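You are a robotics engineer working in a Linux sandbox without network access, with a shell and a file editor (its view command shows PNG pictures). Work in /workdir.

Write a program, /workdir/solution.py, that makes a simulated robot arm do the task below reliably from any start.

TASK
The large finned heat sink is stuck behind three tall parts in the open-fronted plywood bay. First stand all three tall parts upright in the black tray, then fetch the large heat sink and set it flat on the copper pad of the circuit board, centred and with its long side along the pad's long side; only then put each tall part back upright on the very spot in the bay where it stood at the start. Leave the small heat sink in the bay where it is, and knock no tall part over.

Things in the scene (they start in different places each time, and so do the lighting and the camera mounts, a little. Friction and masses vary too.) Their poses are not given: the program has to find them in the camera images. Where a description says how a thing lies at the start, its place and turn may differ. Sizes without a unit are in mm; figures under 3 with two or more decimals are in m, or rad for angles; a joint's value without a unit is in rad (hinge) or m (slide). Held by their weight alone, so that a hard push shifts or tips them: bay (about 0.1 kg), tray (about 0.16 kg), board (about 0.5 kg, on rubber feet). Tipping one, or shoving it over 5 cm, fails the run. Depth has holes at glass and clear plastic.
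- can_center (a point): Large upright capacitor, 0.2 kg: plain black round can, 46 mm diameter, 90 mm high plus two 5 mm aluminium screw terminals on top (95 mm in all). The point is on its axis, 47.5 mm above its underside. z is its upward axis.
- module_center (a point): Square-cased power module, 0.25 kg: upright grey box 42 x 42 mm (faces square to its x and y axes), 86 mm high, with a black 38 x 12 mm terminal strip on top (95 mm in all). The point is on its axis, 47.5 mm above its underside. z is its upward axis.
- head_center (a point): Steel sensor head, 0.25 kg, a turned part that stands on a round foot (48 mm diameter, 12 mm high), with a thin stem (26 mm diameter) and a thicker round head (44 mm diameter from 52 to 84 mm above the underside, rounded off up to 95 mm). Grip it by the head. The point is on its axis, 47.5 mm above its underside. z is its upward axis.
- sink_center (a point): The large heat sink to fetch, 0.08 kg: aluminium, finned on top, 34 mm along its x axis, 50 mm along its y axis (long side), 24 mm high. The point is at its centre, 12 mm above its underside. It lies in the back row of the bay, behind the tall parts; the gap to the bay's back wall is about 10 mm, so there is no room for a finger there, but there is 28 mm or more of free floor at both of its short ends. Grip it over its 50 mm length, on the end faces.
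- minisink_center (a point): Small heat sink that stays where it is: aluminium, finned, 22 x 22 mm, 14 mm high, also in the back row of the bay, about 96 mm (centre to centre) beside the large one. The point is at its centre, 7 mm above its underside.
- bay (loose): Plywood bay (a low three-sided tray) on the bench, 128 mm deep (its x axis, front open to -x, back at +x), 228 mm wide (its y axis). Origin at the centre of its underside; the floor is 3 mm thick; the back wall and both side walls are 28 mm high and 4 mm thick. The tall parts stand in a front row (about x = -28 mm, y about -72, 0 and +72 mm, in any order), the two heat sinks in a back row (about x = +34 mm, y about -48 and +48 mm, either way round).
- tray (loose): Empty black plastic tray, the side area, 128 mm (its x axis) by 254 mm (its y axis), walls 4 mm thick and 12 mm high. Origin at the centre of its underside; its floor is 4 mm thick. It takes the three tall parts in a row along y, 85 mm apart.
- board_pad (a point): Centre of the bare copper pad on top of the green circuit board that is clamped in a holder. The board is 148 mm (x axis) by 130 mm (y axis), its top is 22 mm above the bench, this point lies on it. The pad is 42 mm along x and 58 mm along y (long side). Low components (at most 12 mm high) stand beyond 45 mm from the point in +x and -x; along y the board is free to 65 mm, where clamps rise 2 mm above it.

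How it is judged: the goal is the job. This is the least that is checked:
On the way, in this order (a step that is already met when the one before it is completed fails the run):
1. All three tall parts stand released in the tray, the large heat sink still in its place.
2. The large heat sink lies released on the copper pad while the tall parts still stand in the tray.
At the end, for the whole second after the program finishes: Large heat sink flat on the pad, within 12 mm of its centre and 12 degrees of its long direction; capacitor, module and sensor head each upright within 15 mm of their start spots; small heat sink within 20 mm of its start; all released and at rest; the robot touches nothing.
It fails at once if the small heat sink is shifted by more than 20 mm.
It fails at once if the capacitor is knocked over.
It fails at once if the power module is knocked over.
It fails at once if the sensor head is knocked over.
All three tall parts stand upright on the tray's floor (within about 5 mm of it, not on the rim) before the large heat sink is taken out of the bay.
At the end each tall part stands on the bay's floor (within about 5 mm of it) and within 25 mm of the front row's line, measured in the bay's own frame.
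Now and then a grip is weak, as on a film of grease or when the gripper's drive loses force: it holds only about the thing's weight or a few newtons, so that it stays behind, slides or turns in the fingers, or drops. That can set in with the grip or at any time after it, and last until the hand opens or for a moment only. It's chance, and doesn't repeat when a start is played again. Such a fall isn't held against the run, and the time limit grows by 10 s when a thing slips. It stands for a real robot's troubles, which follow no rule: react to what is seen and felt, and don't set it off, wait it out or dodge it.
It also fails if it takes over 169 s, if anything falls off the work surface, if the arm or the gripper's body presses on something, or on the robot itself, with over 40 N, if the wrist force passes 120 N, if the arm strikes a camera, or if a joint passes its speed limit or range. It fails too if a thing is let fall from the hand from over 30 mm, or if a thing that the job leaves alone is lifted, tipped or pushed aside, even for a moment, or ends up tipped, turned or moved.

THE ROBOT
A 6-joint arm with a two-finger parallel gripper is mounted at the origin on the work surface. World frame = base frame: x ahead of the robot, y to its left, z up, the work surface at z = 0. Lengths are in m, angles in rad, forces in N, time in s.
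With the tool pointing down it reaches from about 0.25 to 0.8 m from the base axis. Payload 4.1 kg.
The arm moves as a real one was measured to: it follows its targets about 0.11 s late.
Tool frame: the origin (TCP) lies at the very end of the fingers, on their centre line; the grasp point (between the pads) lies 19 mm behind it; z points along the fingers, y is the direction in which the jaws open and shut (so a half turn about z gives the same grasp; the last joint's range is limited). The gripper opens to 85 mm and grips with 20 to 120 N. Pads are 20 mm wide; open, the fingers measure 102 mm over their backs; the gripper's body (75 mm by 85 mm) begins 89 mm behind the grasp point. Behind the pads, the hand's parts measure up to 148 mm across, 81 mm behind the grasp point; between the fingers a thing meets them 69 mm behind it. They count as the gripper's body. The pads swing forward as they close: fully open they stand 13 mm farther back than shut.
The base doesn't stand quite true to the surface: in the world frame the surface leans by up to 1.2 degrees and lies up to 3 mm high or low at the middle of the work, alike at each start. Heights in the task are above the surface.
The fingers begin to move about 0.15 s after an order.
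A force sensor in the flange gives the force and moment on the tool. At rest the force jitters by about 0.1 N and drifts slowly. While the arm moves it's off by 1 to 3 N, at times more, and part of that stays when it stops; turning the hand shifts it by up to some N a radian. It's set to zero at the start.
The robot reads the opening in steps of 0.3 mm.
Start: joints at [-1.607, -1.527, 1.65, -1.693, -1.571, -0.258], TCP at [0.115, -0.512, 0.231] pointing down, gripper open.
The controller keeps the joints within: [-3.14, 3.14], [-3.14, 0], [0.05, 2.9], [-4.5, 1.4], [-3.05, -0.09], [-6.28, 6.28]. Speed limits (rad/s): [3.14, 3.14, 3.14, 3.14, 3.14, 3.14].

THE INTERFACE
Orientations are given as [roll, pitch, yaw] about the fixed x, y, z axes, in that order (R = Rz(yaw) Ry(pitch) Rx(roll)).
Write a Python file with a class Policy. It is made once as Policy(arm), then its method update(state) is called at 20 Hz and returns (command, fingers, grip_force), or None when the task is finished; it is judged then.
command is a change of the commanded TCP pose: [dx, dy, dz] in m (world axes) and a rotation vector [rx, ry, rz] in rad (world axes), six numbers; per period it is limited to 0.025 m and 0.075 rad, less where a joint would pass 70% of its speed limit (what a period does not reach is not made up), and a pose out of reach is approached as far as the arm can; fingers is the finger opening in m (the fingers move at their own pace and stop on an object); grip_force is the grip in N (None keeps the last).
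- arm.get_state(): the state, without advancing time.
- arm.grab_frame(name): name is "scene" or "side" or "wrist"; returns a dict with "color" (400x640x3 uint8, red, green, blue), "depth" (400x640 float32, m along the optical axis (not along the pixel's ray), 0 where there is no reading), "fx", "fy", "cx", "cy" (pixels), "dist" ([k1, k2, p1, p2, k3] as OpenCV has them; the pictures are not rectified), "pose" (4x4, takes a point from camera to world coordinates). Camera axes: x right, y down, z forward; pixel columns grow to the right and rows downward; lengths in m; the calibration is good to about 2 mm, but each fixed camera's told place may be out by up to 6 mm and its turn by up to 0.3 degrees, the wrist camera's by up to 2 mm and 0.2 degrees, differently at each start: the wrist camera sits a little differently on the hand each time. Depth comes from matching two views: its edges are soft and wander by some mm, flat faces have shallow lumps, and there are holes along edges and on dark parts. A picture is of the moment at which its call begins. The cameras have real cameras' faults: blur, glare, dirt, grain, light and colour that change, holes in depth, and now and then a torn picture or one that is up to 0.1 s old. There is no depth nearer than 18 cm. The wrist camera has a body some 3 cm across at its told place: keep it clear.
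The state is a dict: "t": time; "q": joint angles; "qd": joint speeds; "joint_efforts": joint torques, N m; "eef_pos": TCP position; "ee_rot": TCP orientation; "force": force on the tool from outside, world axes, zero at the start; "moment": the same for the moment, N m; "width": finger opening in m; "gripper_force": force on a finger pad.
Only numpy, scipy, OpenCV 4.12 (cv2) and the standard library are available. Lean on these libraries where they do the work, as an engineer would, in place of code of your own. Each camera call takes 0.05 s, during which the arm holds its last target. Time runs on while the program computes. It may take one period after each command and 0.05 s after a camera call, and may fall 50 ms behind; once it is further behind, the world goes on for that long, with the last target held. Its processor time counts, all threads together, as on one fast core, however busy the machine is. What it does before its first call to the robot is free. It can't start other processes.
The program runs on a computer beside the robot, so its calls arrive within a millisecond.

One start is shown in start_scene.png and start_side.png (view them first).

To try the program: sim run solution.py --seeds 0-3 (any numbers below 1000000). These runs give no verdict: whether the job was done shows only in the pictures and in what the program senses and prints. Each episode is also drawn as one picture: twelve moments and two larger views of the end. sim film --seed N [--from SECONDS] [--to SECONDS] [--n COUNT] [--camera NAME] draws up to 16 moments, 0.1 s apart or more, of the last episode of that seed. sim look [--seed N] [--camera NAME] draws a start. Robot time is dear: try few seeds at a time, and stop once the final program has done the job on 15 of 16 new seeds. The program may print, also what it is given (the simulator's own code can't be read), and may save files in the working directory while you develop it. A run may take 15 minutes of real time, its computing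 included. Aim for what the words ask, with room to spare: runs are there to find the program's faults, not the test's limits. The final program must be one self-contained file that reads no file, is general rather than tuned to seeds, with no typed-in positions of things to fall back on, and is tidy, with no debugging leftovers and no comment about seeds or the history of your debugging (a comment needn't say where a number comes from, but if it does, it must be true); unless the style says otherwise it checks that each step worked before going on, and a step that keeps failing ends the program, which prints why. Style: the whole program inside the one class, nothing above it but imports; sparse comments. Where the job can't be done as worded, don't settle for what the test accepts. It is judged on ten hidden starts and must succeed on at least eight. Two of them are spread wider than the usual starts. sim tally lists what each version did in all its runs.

```bash
cd /workdir; ls -la; sim --help; nproc; python3 -V
```

View /workdir/start_scene.png

View /workdir/start_side.png

```text
total 632
drwxr-xr-x  3 agent agent   4096 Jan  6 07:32 .
drwxr-xr-x 23 root  root    4096 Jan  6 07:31 ..
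drwxr-xr-x  2 agent agent   4096 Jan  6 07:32 pics
-rw-r--r--  1 agent agent 367184 Jan  1  1970 start_scene.png
-rw-r--r--  1 agent agent 262983 Jan  1  1970 start_side.png
usage: sim [-h] {run,look,film,tally} ...

positional arguments:
  {run,look,film,tally}

options:
  -h, --help            show this help message and exit
4
Python 3.13.15
```

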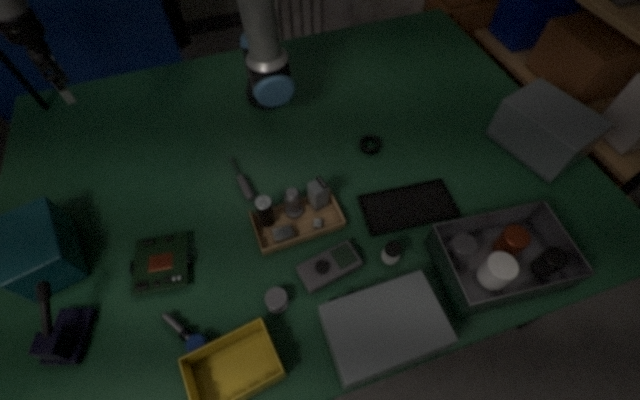

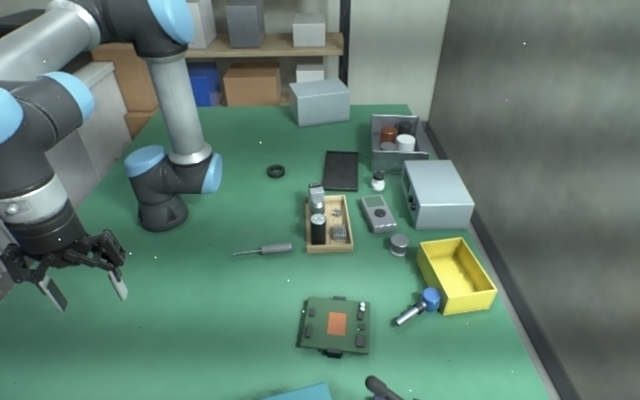

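```bash
cd /workdir; for c in run look film tally; do sim $c --help; done; for s in 1 2 3; do sim look --seed $s; done; ls pics; python3 -c "import cv2,scipy,numpy;print(cv2.__version__,scipy.__version__,numpy.__version__)"; python3 -c "import matplotlib"
```

```text
usage: sim run [-h] [--seeds SEEDS] [--film] program

positional arguments:
  program

options:
  -h, --help     show this help message and exit
  --seeds SEEDS
  --film
usage: sim look [-h] [--seed SEED] [--camera CAMERA]

options:
  -h, --help       show this help message and exit
  --seed SEED
  --camera CAMERA
usage: sim film [-h] [--seed SEED] [--from START] [--to STOP] [--n N]
                [--camera CAMERA]

options:
  -h, --help       show this help message and exit
  --seed SEED
  --from START
  --to STOP
  --n N
  --camera CAMERA
usage: sim tally [-h] [program]

positional arguments:
  program

options:
  -h, --help  show this help message and exit
picture: /workdir/pics/look_1.png
picture: /workdir/pics/look_2.png
picture: /workdir/pics/look_3.png
look_1.png
look_2.png
look_3.png
4.12.0 1.16.1 2.3.5
Traceback (most recent call last):
  File "<string>", line 1, in <module>
    import matplotlib
ModuleNotFoundError: No module named 'matplotlib'
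```

View /workdir/pics/look_1.png

View /workdir/pics/look_2.png

View /workdir/pics/look_3.png

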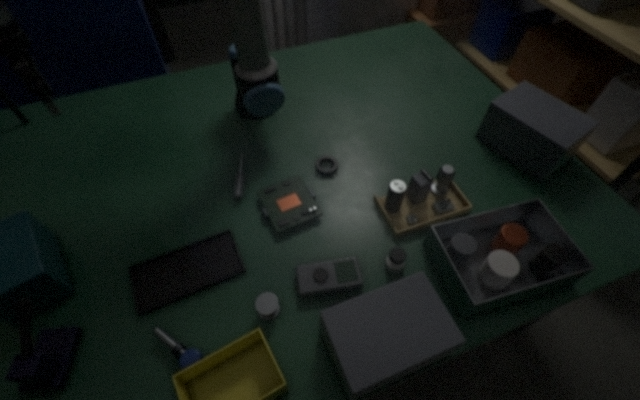

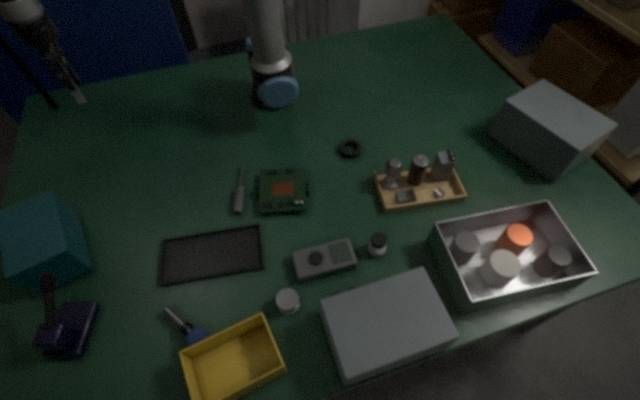

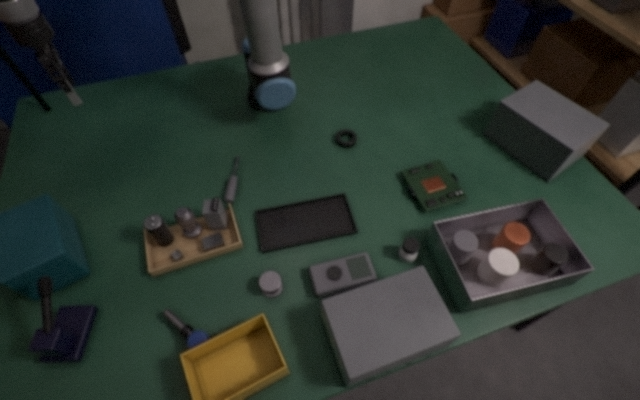

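```bash
cd /workdir; mkdir -p data; cat > probe.py <<'E'
import numpy as np, pickle, time, os
from scipy.spatial.transform import Rotation as Rot
class Policy:
    def __init__(s, arm):
        s.arm=arm; s.g=s.run(); s.fr=[]
    def update(s, st):
        s.st=st
        return next(s.g,None)
    def move(s,p,R,v=0.4):
        p=np.array(p);p0=s.p.copy();R0=s.R;rv=(R*R0.inv()).as_rotvec()
        n=int(max(np.linalg.norm(p-p0)/v,np.linalg.norm(rv)/0.9)*1.5*20)+2
        for i in range(1,n+1):
            u=i/n;u=u*u*(3-2*u)
            pn=p0+(p-p0)*u;Rn=Rot.from_rotvec(rv*u)*R0
            c=np.r_[pn-s.p,(Rn*s.R.inv()).as_rotvec()];s.p=pn;s.R=Rn
            yield c,0.085,None
        for i in range(8): yield np.zeros(6),0.085,None
    def grab(s,n):
        f=s.arm.grab_frame(n);f['name']=n;f['st']=s.arm.get_state();s.fr.append(f);return f
    def run(s):
        np.set_printoptions(precision=4,suppress=True)
        print(s.st)
        s.p=np.array(s.st['eef_pos']);s.R=Rot.from_euler('xyz',s.st['ee_rot'])
        for n in ('scene','side','wrist'):
            f=s.grab(n);print(n,f['pose'],f['fx'],f['fy'],f['cx'],f['cy'],f['dist'])
        T=np.eye(4);T[:3,:3]=s.R.as_matrix();T[:3,3]=s.p
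        print(np.linalg.inv(T)@f['pose'])
        R0=s.R
        yield from s.move([0.2,-0.48,0.3],R0)
        for p in ([0.42,-0.3,0.3],[0.45,0,0.3],[0.42,0.3,0.3]):
            yield from s.move(p,Rot.from_euler('z',np.pi/2)*R0)
            s.grab('wrist');print(s.st['t'],s.st['q'],s.st['eef_pos'],s.st['ee_rot'],s.st['force'])
        pickle.dump(s.fr,open('data/p%d.pkl'%len(os.listdir('data')),'wb'))
E
sim run probe.py --seeds 1; ls data pics
```

```text
seed 1: ran (8.8 s)
  peaks (forces smoothed over 0.04 s; joint_speed as a share of its limit): {'wrist_N': 1.99, 'joint_speed': 0.27}
  printed:
    {'t': 0.0, 'q': array([-1.6071, -1.5271,  1.6496, -1.6932, -1.5708, -0.2581]), 'qd': array([-0.0003,  0.0001, -0.0009,  0.0002,  0.001 ,  0.0004]), 'joint_efforts': array([  0.291 , -24.874 , -22.9348,  -2.5468,   0.0533,   0.0317]), 'eef_pos': array([ 0.1155, -0.5121,  0.2312]), 'ee_rot': array([-3.1416,  0.0001, -1.349 ]), 'force': array([0., 0., 0.]), 'moment': array([0.0124, 0.0083, 0.0047]), 'gripper_force': 0.0, 'width': 0.08532400000000001}
    scene [[ 0.3709  0.7441 -0.5556  1.0137]
     [ 0.9287 -0.2958  0.2238 -0.1693]
     [ 0.0022 -0.599  -0.8007  0.7947]
     [ 0.      0.      0.      1.    ]] 358.1666666666667 358.00000000000006 320.3333333333333 199.83333333333334 [-0.028   0.0185  0.      0.      0.    ]
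    side [[ 0.9988 -0.0478  0.0104  0.4975]
     [-0.0374 -0.6095  0.7919 -0.8798]
     [-0.0315 -0.7913 -0.6106  0.7597]
     [ 0.      0.      0.      1.    ]] 366.47777777777776 366.47777777777776 319.5 199.5 [-0.05  0.06  0.    0.    0.  ]
    wrist [[-0.9754 -0.2135 -0.0541  0.1487]
     [-0.2203  0.946   0.2377 -0.5787]
     [ 0.0004  0.2438 -0.9698  0.4197]
     [ 0.      0.      0.      1.    ]] 352.44444444444446 352.44444444444446 319.16666666666663 194.38888888888889 [0.0232 0.     0.     0.     0.    ]
    [[ 0.0003 -0.9699 -0.2437  0.0722]
     [ 1.      0.0002  0.0005 -0.0178]
     [-0.0004 -0.2437  0.9699 -0.1885]
     [ 0.      0.      0.      1.    ]]
    4.15 [-0.8828 -1.5543  1.5018 -1.5182 -1.5709 -1.1046] [ 0.42 -0.3   0.3 ] [-3.1416  0.0001  0.2218] [ 0.5964  6.7392 -0.1541]
    5.8 [-0.3023 -1.7162  1.6523 -1.5068 -1.5708 -0.5242] [0.45 0.   0.3 ] [-3.1416  0.0001  0.2218] [0.6327 6.1887 0.1576]
    7.45 [ 0.3576 -1.5543  1.5018 -1.5181 -1.5708  0.1358] [0.42 0.3  0.3 ] [-3.1416  0.0001  0.2218] [0.7966 5.7833 0.0264]
seed 1 drawn, picture: /workdir/pics/film_1_1.png
1 run
data:
p0.pkl

pics:
film_1_1.png
look_1.png
look_2.png
look_3.png
```

```bash
cd /workdir; cat > show.py <<'E'
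import pickle,sys,cv2,numpy as np
fr=pickle.load(open(sys.argv[1],'rb'))
rows=[]
for i in map(int,sys.argv[2:]):
    f=fr[i];d=f['depth'];h,w=d.shape
    K=np.array([[f['fx'],0,f['cx']],[0,f['fy'],f['cy']],[0,0,1]])
    uv=np.stack(np.meshgrid(np.arange(w),np.arange(h)),-1).reshape(-1,1,2).astype(np.float32)
    r=cv2.undistortPoints(uv,K,np.array(f['dist'])).reshape(h,w,2)
    P=np.dstack([r*d[...,None],d])@f['pose'][:3,:3].T+f['pose'][:3,3]
    z=cv2.applyColorMap(np.clip((P[...,2]+.015)/.125*255,0,255).astype(np.uint8),cv2.COLORMAP_TURBO);z[d==0]=0
    rows.append(np.hstack([f['color'][...,::-1],z]))
cv2.imwrite('v.png',np.vstack(rows))
E
python3 show.py data/p0.pkl 3 4 5; cp v.png v1.png;python3 show.py data/p0.pkl 0 1 2
```

View /workdir/v1.png

View /workdir/v.png

View /workdir/pics/film_1_1.png

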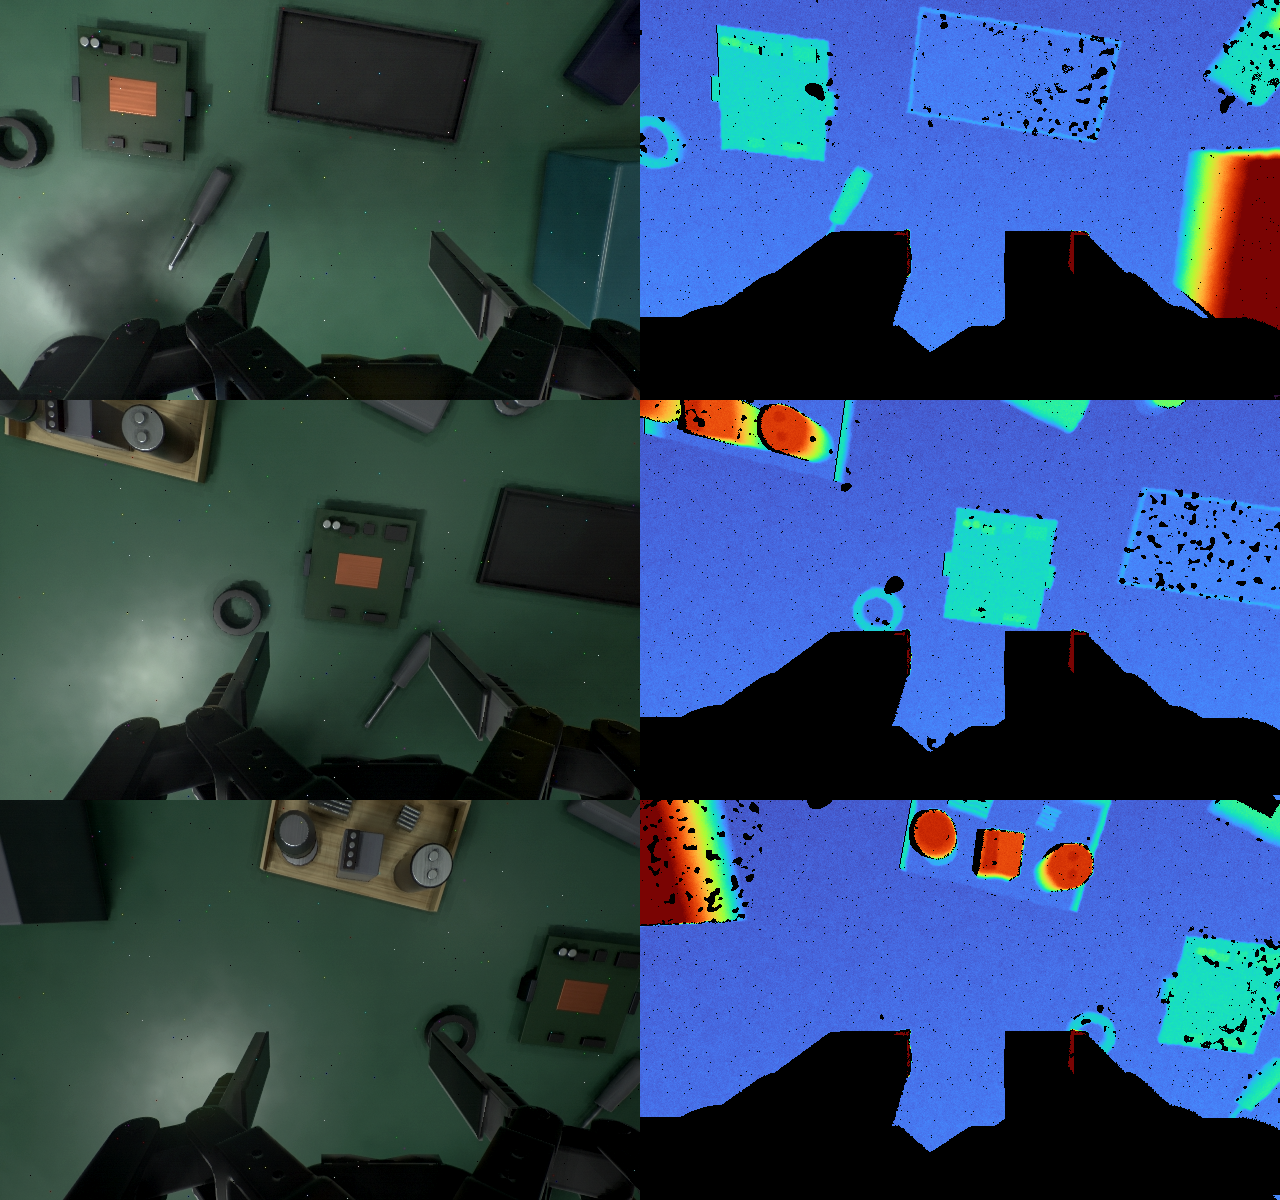

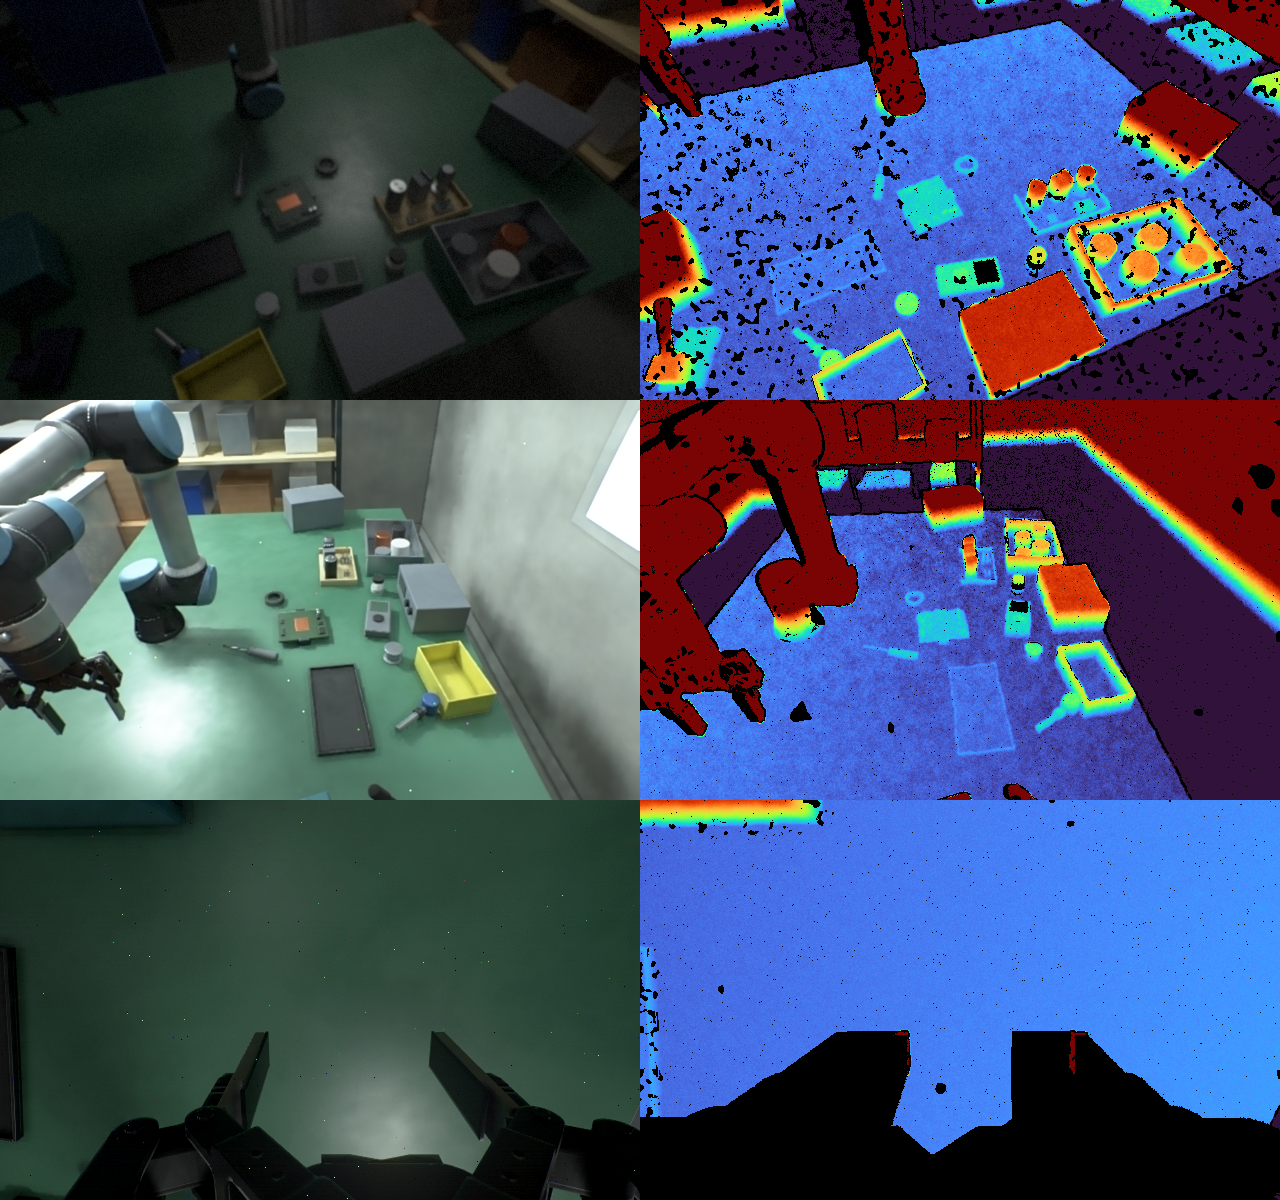

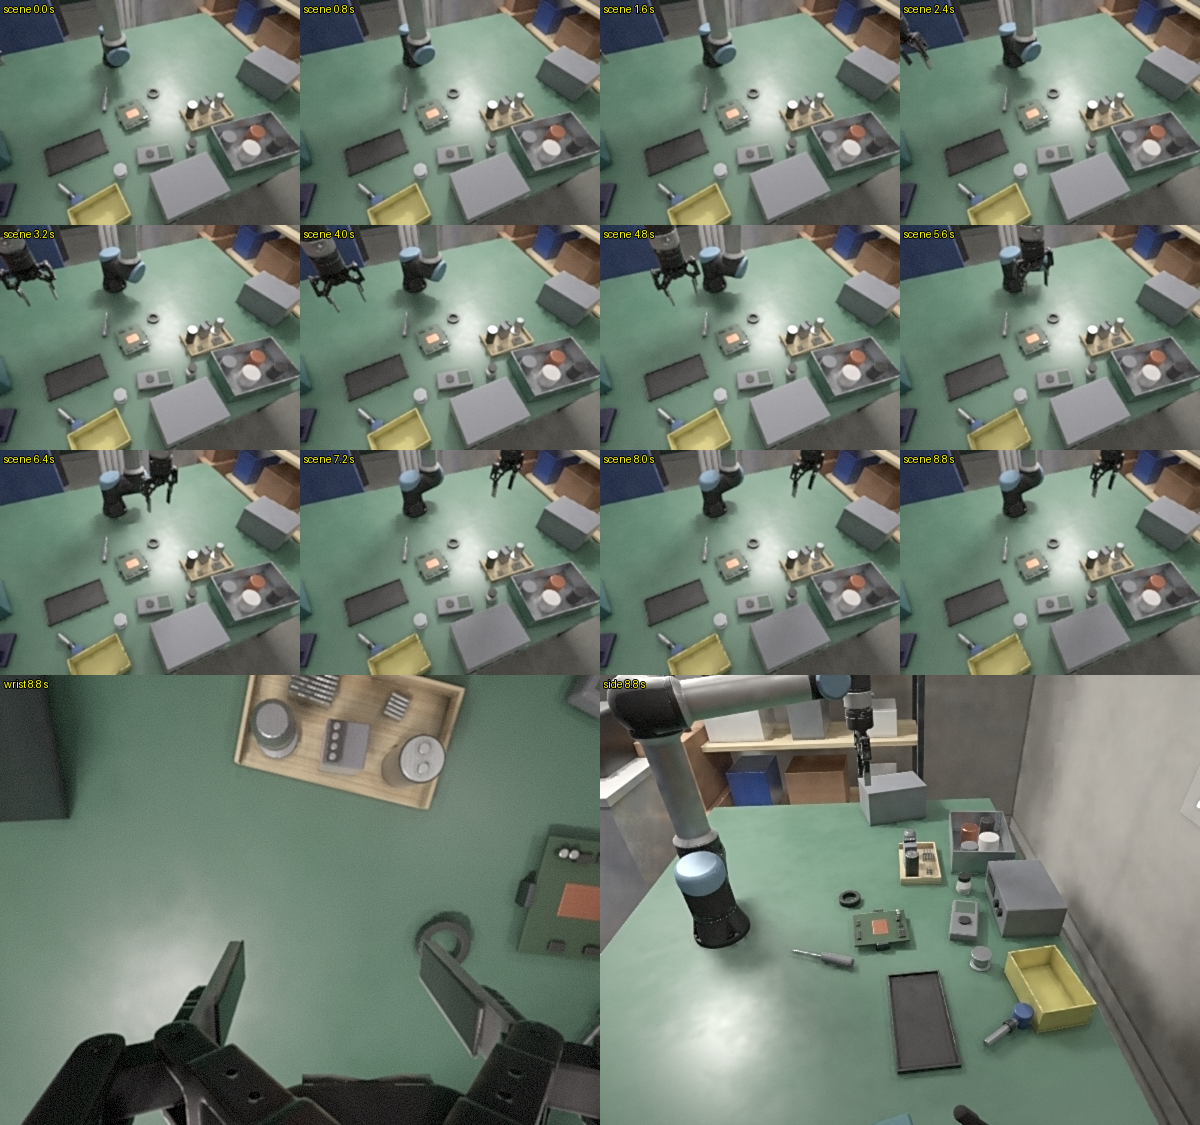

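```bash
cd /workdir; rm data/*; python3 - <<'E'
s=open('probe.py').read()
i=s.index("        np.set_print")
s=s[:i]+'''        s.p=np.array(s.st['eef_pos']);s.R=Rot.from_euler('xyz',s.st['ee_rot'])
        s.grab('scene');s.grab('side')
        R=Rot.from_euler('xyz',[np.pi,0,-np.pi/2])
        for y in (-0.42,-0.21,0,0.21,0.42):
            yield from s.move([0.46,y+0.05,0.33],R,0.45)
            s.grab('wrist')
        pickle.dump(s.fr,open('data/p%d.pkl'%len(os.listdir('data')),'wb'))
'''
open('probe.py','w').write(s)
E
for s in 0 2 3 4 5 6; do sim run probe.py --seeds $s; done; python3 show.py data/p0.pkl 2 3 4 5 6
```

View /workdir/v.png

```text
seed 0: ran (8.1 s)
  peaks (forces smoothed over 0.04 s; joint_speed as a share of its limit): {'wrist_N': 1.96, 'joint_speed': 0.33}
seed 0 drawn, picture: /workdir/pics/film_2_0.png
1 run
seed 2: ran (8.1 s)
  peaks (forces smoothed over 0.04 s; joint_speed as a share of its limit): {'wrist_N': 1.95, 'joint_speed': 0.33}
seed 2 drawn, picture: /workdir/pics/film_3_2.png
1 run
seed 3: ran (8.1 s)
  peaks (forces smoothed over 0.04 s; joint_speed as a share of its limit): {'wrist_N': 1.95, 'joint_speed': 0.33}
seed 3 drawn, picture: /workdir/pics/film_4_3.png
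1 run
seed 4: ran (8.1 s)
  peaks (forces smoothed over 0.04 s; joint_speed as a share of its limit): {'wrist_N': 1.95, 'joint_speed': 0.33}
seed 4 drawn, picture: /workdir/pics/film_5_4.png
1 run
seed 5: ran (8.1 s)
  peaks (forces smoothed over 0.04 s; joint_speed as a share of its limit): {'wrist_N': 1.96, 'joint_speed': 0.33}
seed 5 drawn, picture: /workdir/pics/film_6_5.png
1 run
seed 6: ran (8.1 s)
  peaks (forces smoothed over 0.04 s; joint_speed as a share of its limit): {'wrist_N': 1.95, 'joint_speed': 0.33}
seed 6 drawn, picture: /workdir/pics/film_7_6.png
1 run
```

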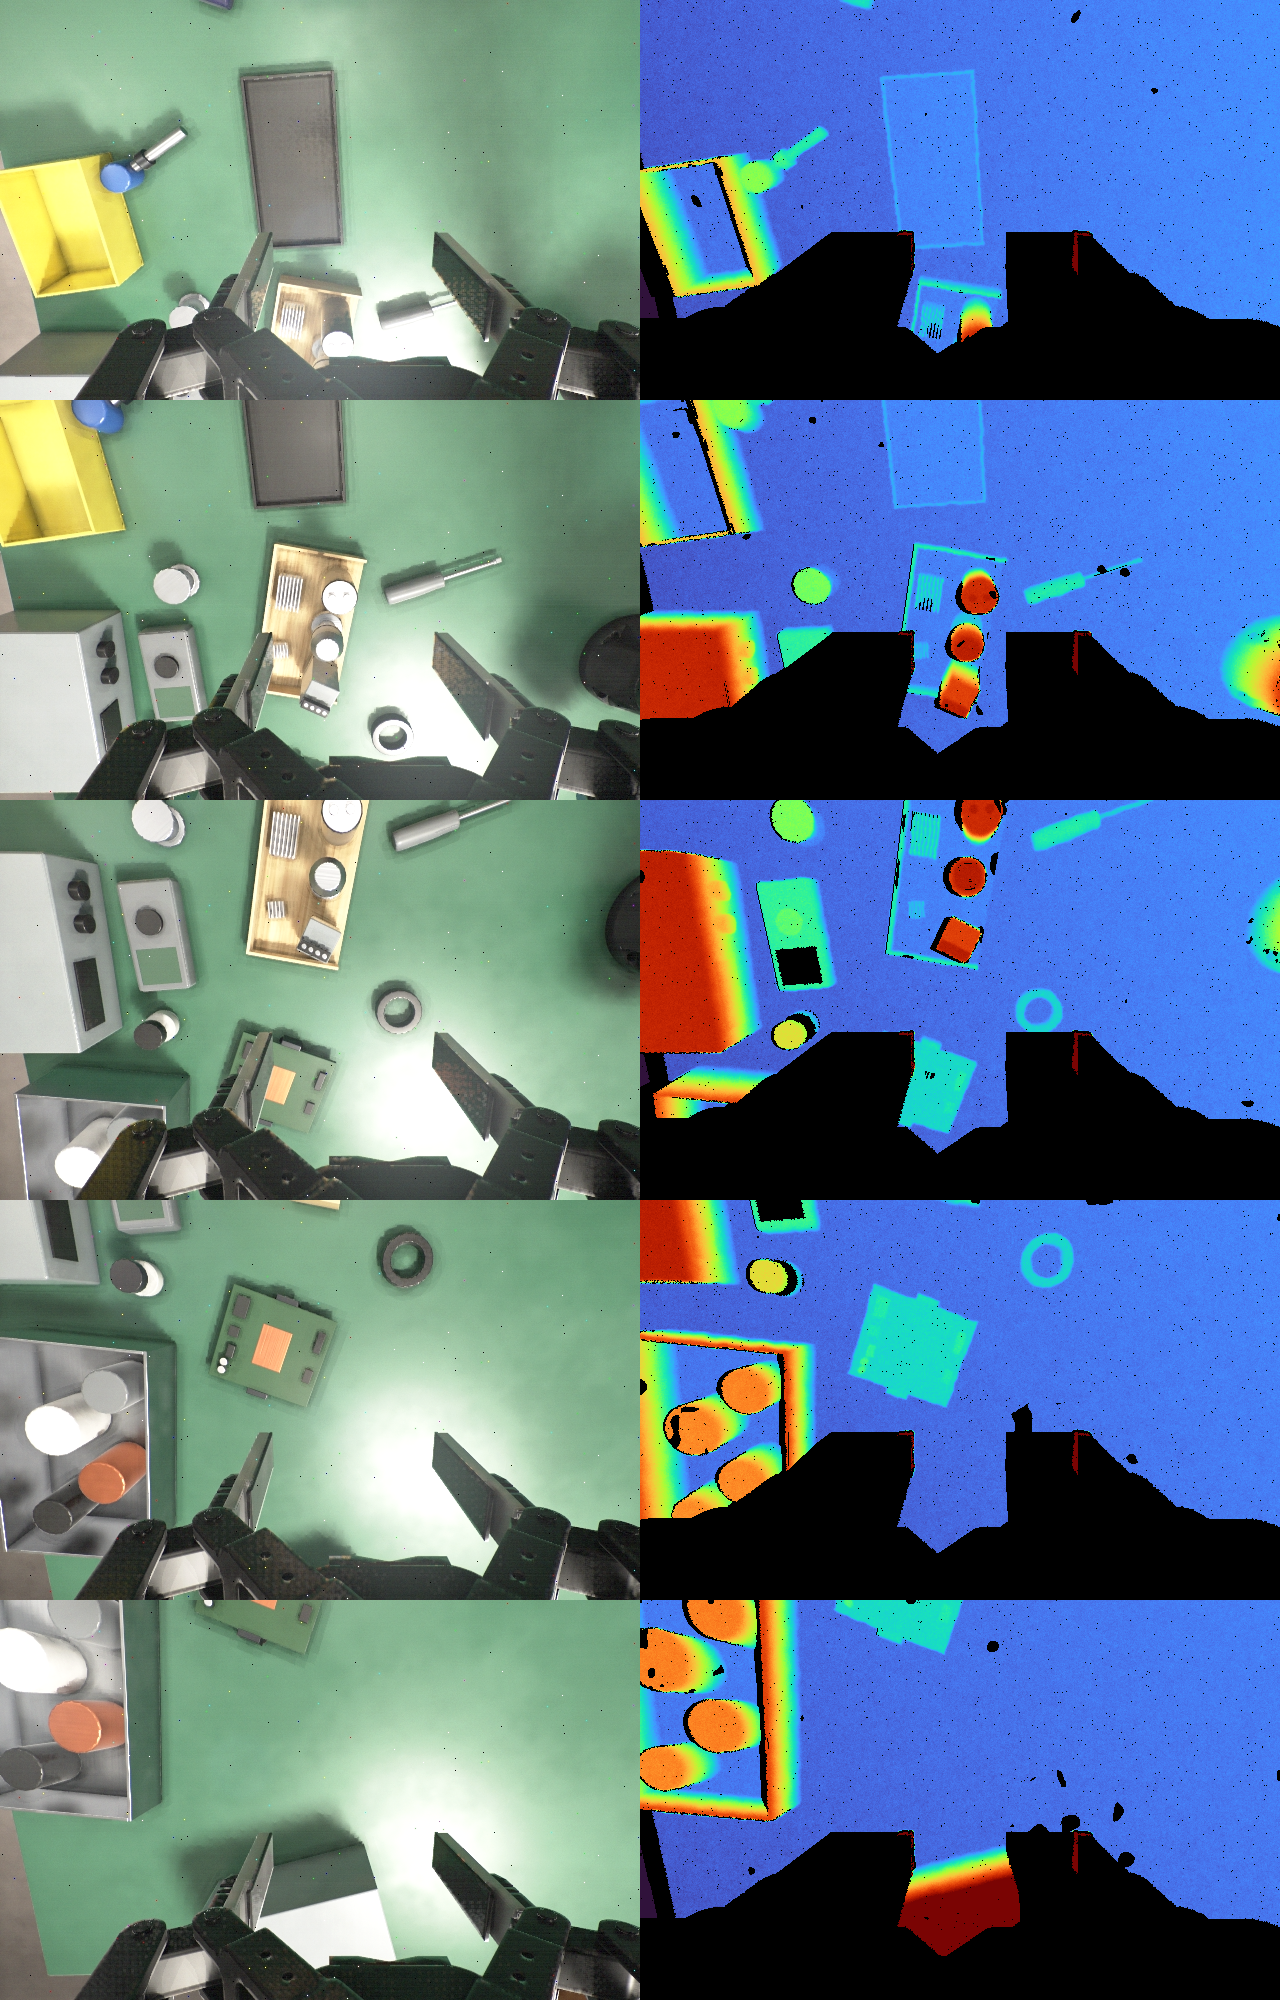

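```bash
cd /workdir; cat > per.py <<'E'
import pickle,sys,cv2,numpy as np,time
def cloud(f,step=1):
    d=f['depth'];h,w=d.shape
    K=np.array([[f['fx'],0,f['cx']],[0,f['fy'],f['cy']],[0,0,1]])
    uv=np.stack(np.meshgrid(np.arange(w),np.arange(h)),-1).reshape(-1,1,2).astype(np.float32)
    r=cv2.undistortPoints(uv,K,np.array(f['dist'])).reshape(h,w,2)
    P=np.dstack([r*d[...,None],d])@f['pose'][:3,:3].T+f['pose'][:3,3]
    return P[d>0],f['color'][d>0]
def plane(P):
    P=P[::7];P=P[abs(P[:,2])<.02];A=np.c_[P[:,:2],np.ones(len(P))];m=np.ones(len(P),bool)
    for t in (.008,.005,.003,.002,.002,.002):
        c=np.linalg.lstsq(A[m],P[m,2],rcond=None)[0];m=abs(A@c-P[:,2])<t
    return c,np.std((A@c-P[:,2])[m]),m.mean()
np.set_printoptions(precision=4,suppress=True)
out=[]
for k in range(6):
    fr=pickle.load(open(f'data/p{k}.pkl','rb'))
    Ps=[cloud(f)[0] for f in fr[2:]]
    for P in Ps:
        c,s,m=plane(P);print(k,c,round(c@[.5,0,1],4),round(s,4),round(m,2))
    P=np.vstack(Ps);c,s,m=plane(P);print(' all',c,c@[.5,0,1],s)
    for f in fr[:2]: c2=plane(cloud(f)[0])[0];print('  fixed',c2,c2@[.5,0,1])
    P[:,2]-=P[:,:2]@c[:2]+c[2]
    ij=((P[:,:2]-[.1,-.7])/.0025).astype(int);ok=(ij>=0).all(1)&(ij<[320,560]).all(1)
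    H=np.full((320,560),-1.);np.maximum.at(H,tuple(ij[ok].T),P[ok,2])
    z=cv2.applyColorMap(np.clip((H+.005)/.05*255,0,255).astype(np.uint8),cv2.COLORMAP_TURBO);z[H<-.5]=0;out.append(z)
cv2.imwrite('v.png',np.vstack([np.hstack(out[i:i+2]) for i in (0,2,4)]))
E
python3 per.py
```

View /workdir/v.png

```text
0 [-0.0111 -0.0013  0.0074] 0.0019 0.0009 0.8
0 [-0.0107 -0.0029  0.0071] 0.0017 0.0009 0.77
0 [-0.0096 -0.0046  0.0069] 0.0021 0.0009 0.85
0 [-0.0076 -0.0053  0.0067] 0.0029 0.0009 0.87
0 [-0.0058 -0.0052  0.0065] 0.0036 0.0009 0.87
 all [-0.009  -0.0024  0.0065] 0.0019468626134164415 0.0009667752765970545
  fixed [-0.0128  0.0019  0.0132] 0.006771927510310955
  fixed [-0.013   0.0014  0.0085] 0.0019752284418644754
1 [-0.0154 -0.0022  0.0082] 0.0005 0.0009 0.84
1 [-0.0149 -0.0042  0.0079] 0.0005 0.0009 0.77
1 [-0.014  -0.0051  0.0081] 0.0011 0.0009 0.88
1 [-0.0118 -0.0059  0.008 ] 0.0021 0.0009 0.84
1 [-0.0099 -0.0064  0.0081] 0.0032 0.0009 0.83
 all [-0.0133 -0.0024  0.0076] 0.000926317018278556 0.0009719576902981415
  fixed [-0.0079  0.0039  0.0038] -0.00017321362658734166
  fixed [-0.0038  0.0005  0.005 ] 0.0031192655553815484
2 [-0.0123 -0.001   0.0093] 0.0032 0.0009 0.84
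2 [-0.012  -0.0026  0.009 ] 0.003 0.0009 0.77
2 [-0.0109 -0.0043  0.0088] 0.0033 0.0009 0.81
2 [-0.0088 -0.0049  0.0084] 0.004 0.0009 0.86
2 [-0.007  -0.005   0.0082] 0.0047 0.0009 0.87
 all [-0.0103 -0.0023  0.0083] 0.0031402458015551216 0.0009651367411377268
  fixed [-0.0072 -0.0033  0.0027] -0.0009456298813798687
  fixed [-0.0078 -0.0053  0.0023] -0.001562733241605684
3 [-0.0132 -0.0012  0.0073] 0.0006 0.0009 0.84
3 [-0.0129 -0.0028  0.0069] 0.0005 0.0009 0.75
3 [-0.0118 -0.0039  0.0067] 0.0008 0.0009 0.86
3 [-0.0095 -0.0045  0.0063] 0.0015 0.0009 0.83
3 [-0.0077 -0.0056  0.0064] 0.0026 0.0009 0.81
 all [-0.0112 -0.0021  0.0063] 0.0006756648389377581 0.0009655893869492934
  fixed [-0.0109 -0.0004  0.0107] 0.0052430964930494685
  fixed [-0.0112  0.002   0.007 ] 0.001347500512120528
4 [-0.0142 -0.0027  0.0056] -0.0015 0.0009 0.89
4 [-0.0138 -0.0034  0.0056] -0.0012 0.0009 0.83
4 [-0.0125 -0.005   0.0056] -0.0006 0.0009 0.83
4 [-0.0103 -0.0062  0.0056] 0.0004 0.0009 0.78
4 [-0.0083 -0.007   0.0059] 0.0018 0.0009 0.78
 all [-0.0122 -0.0023  0.0052] -0.0008935504868560502 0.000967018680906508
  fixed [-0.0108 -0.0031  0.0095] 0.004062057890630008
  fixed [-0.0076  0.0015  0.0077] 0.0038690905428738925
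5 [-0.0129 -0.0014  0.0093] 0.0029 0.0009 0.9
5 [-0.0123 -0.002   0.0092] 0.003 0.0009 0.83
5 [-0.0112 -0.004   0.0088] 0.0032 0.0009 0.81
5 [-0.009  -0.0045  0.0084] 0.0039 0.0009 0.77
5 [-0.0074 -0.0056  0.0087] 0.005 0.0009 0.78
 all [-0.0108 -0.0021  0.0084] 0.0030337920306436764 0.0009640275259628047
  fixed [-0.0066 -0.0012  0.0051] 0.001782164984254145
  fixed [-0.0052 -0.0018  0.003 ] 0.00041035761570887156
```

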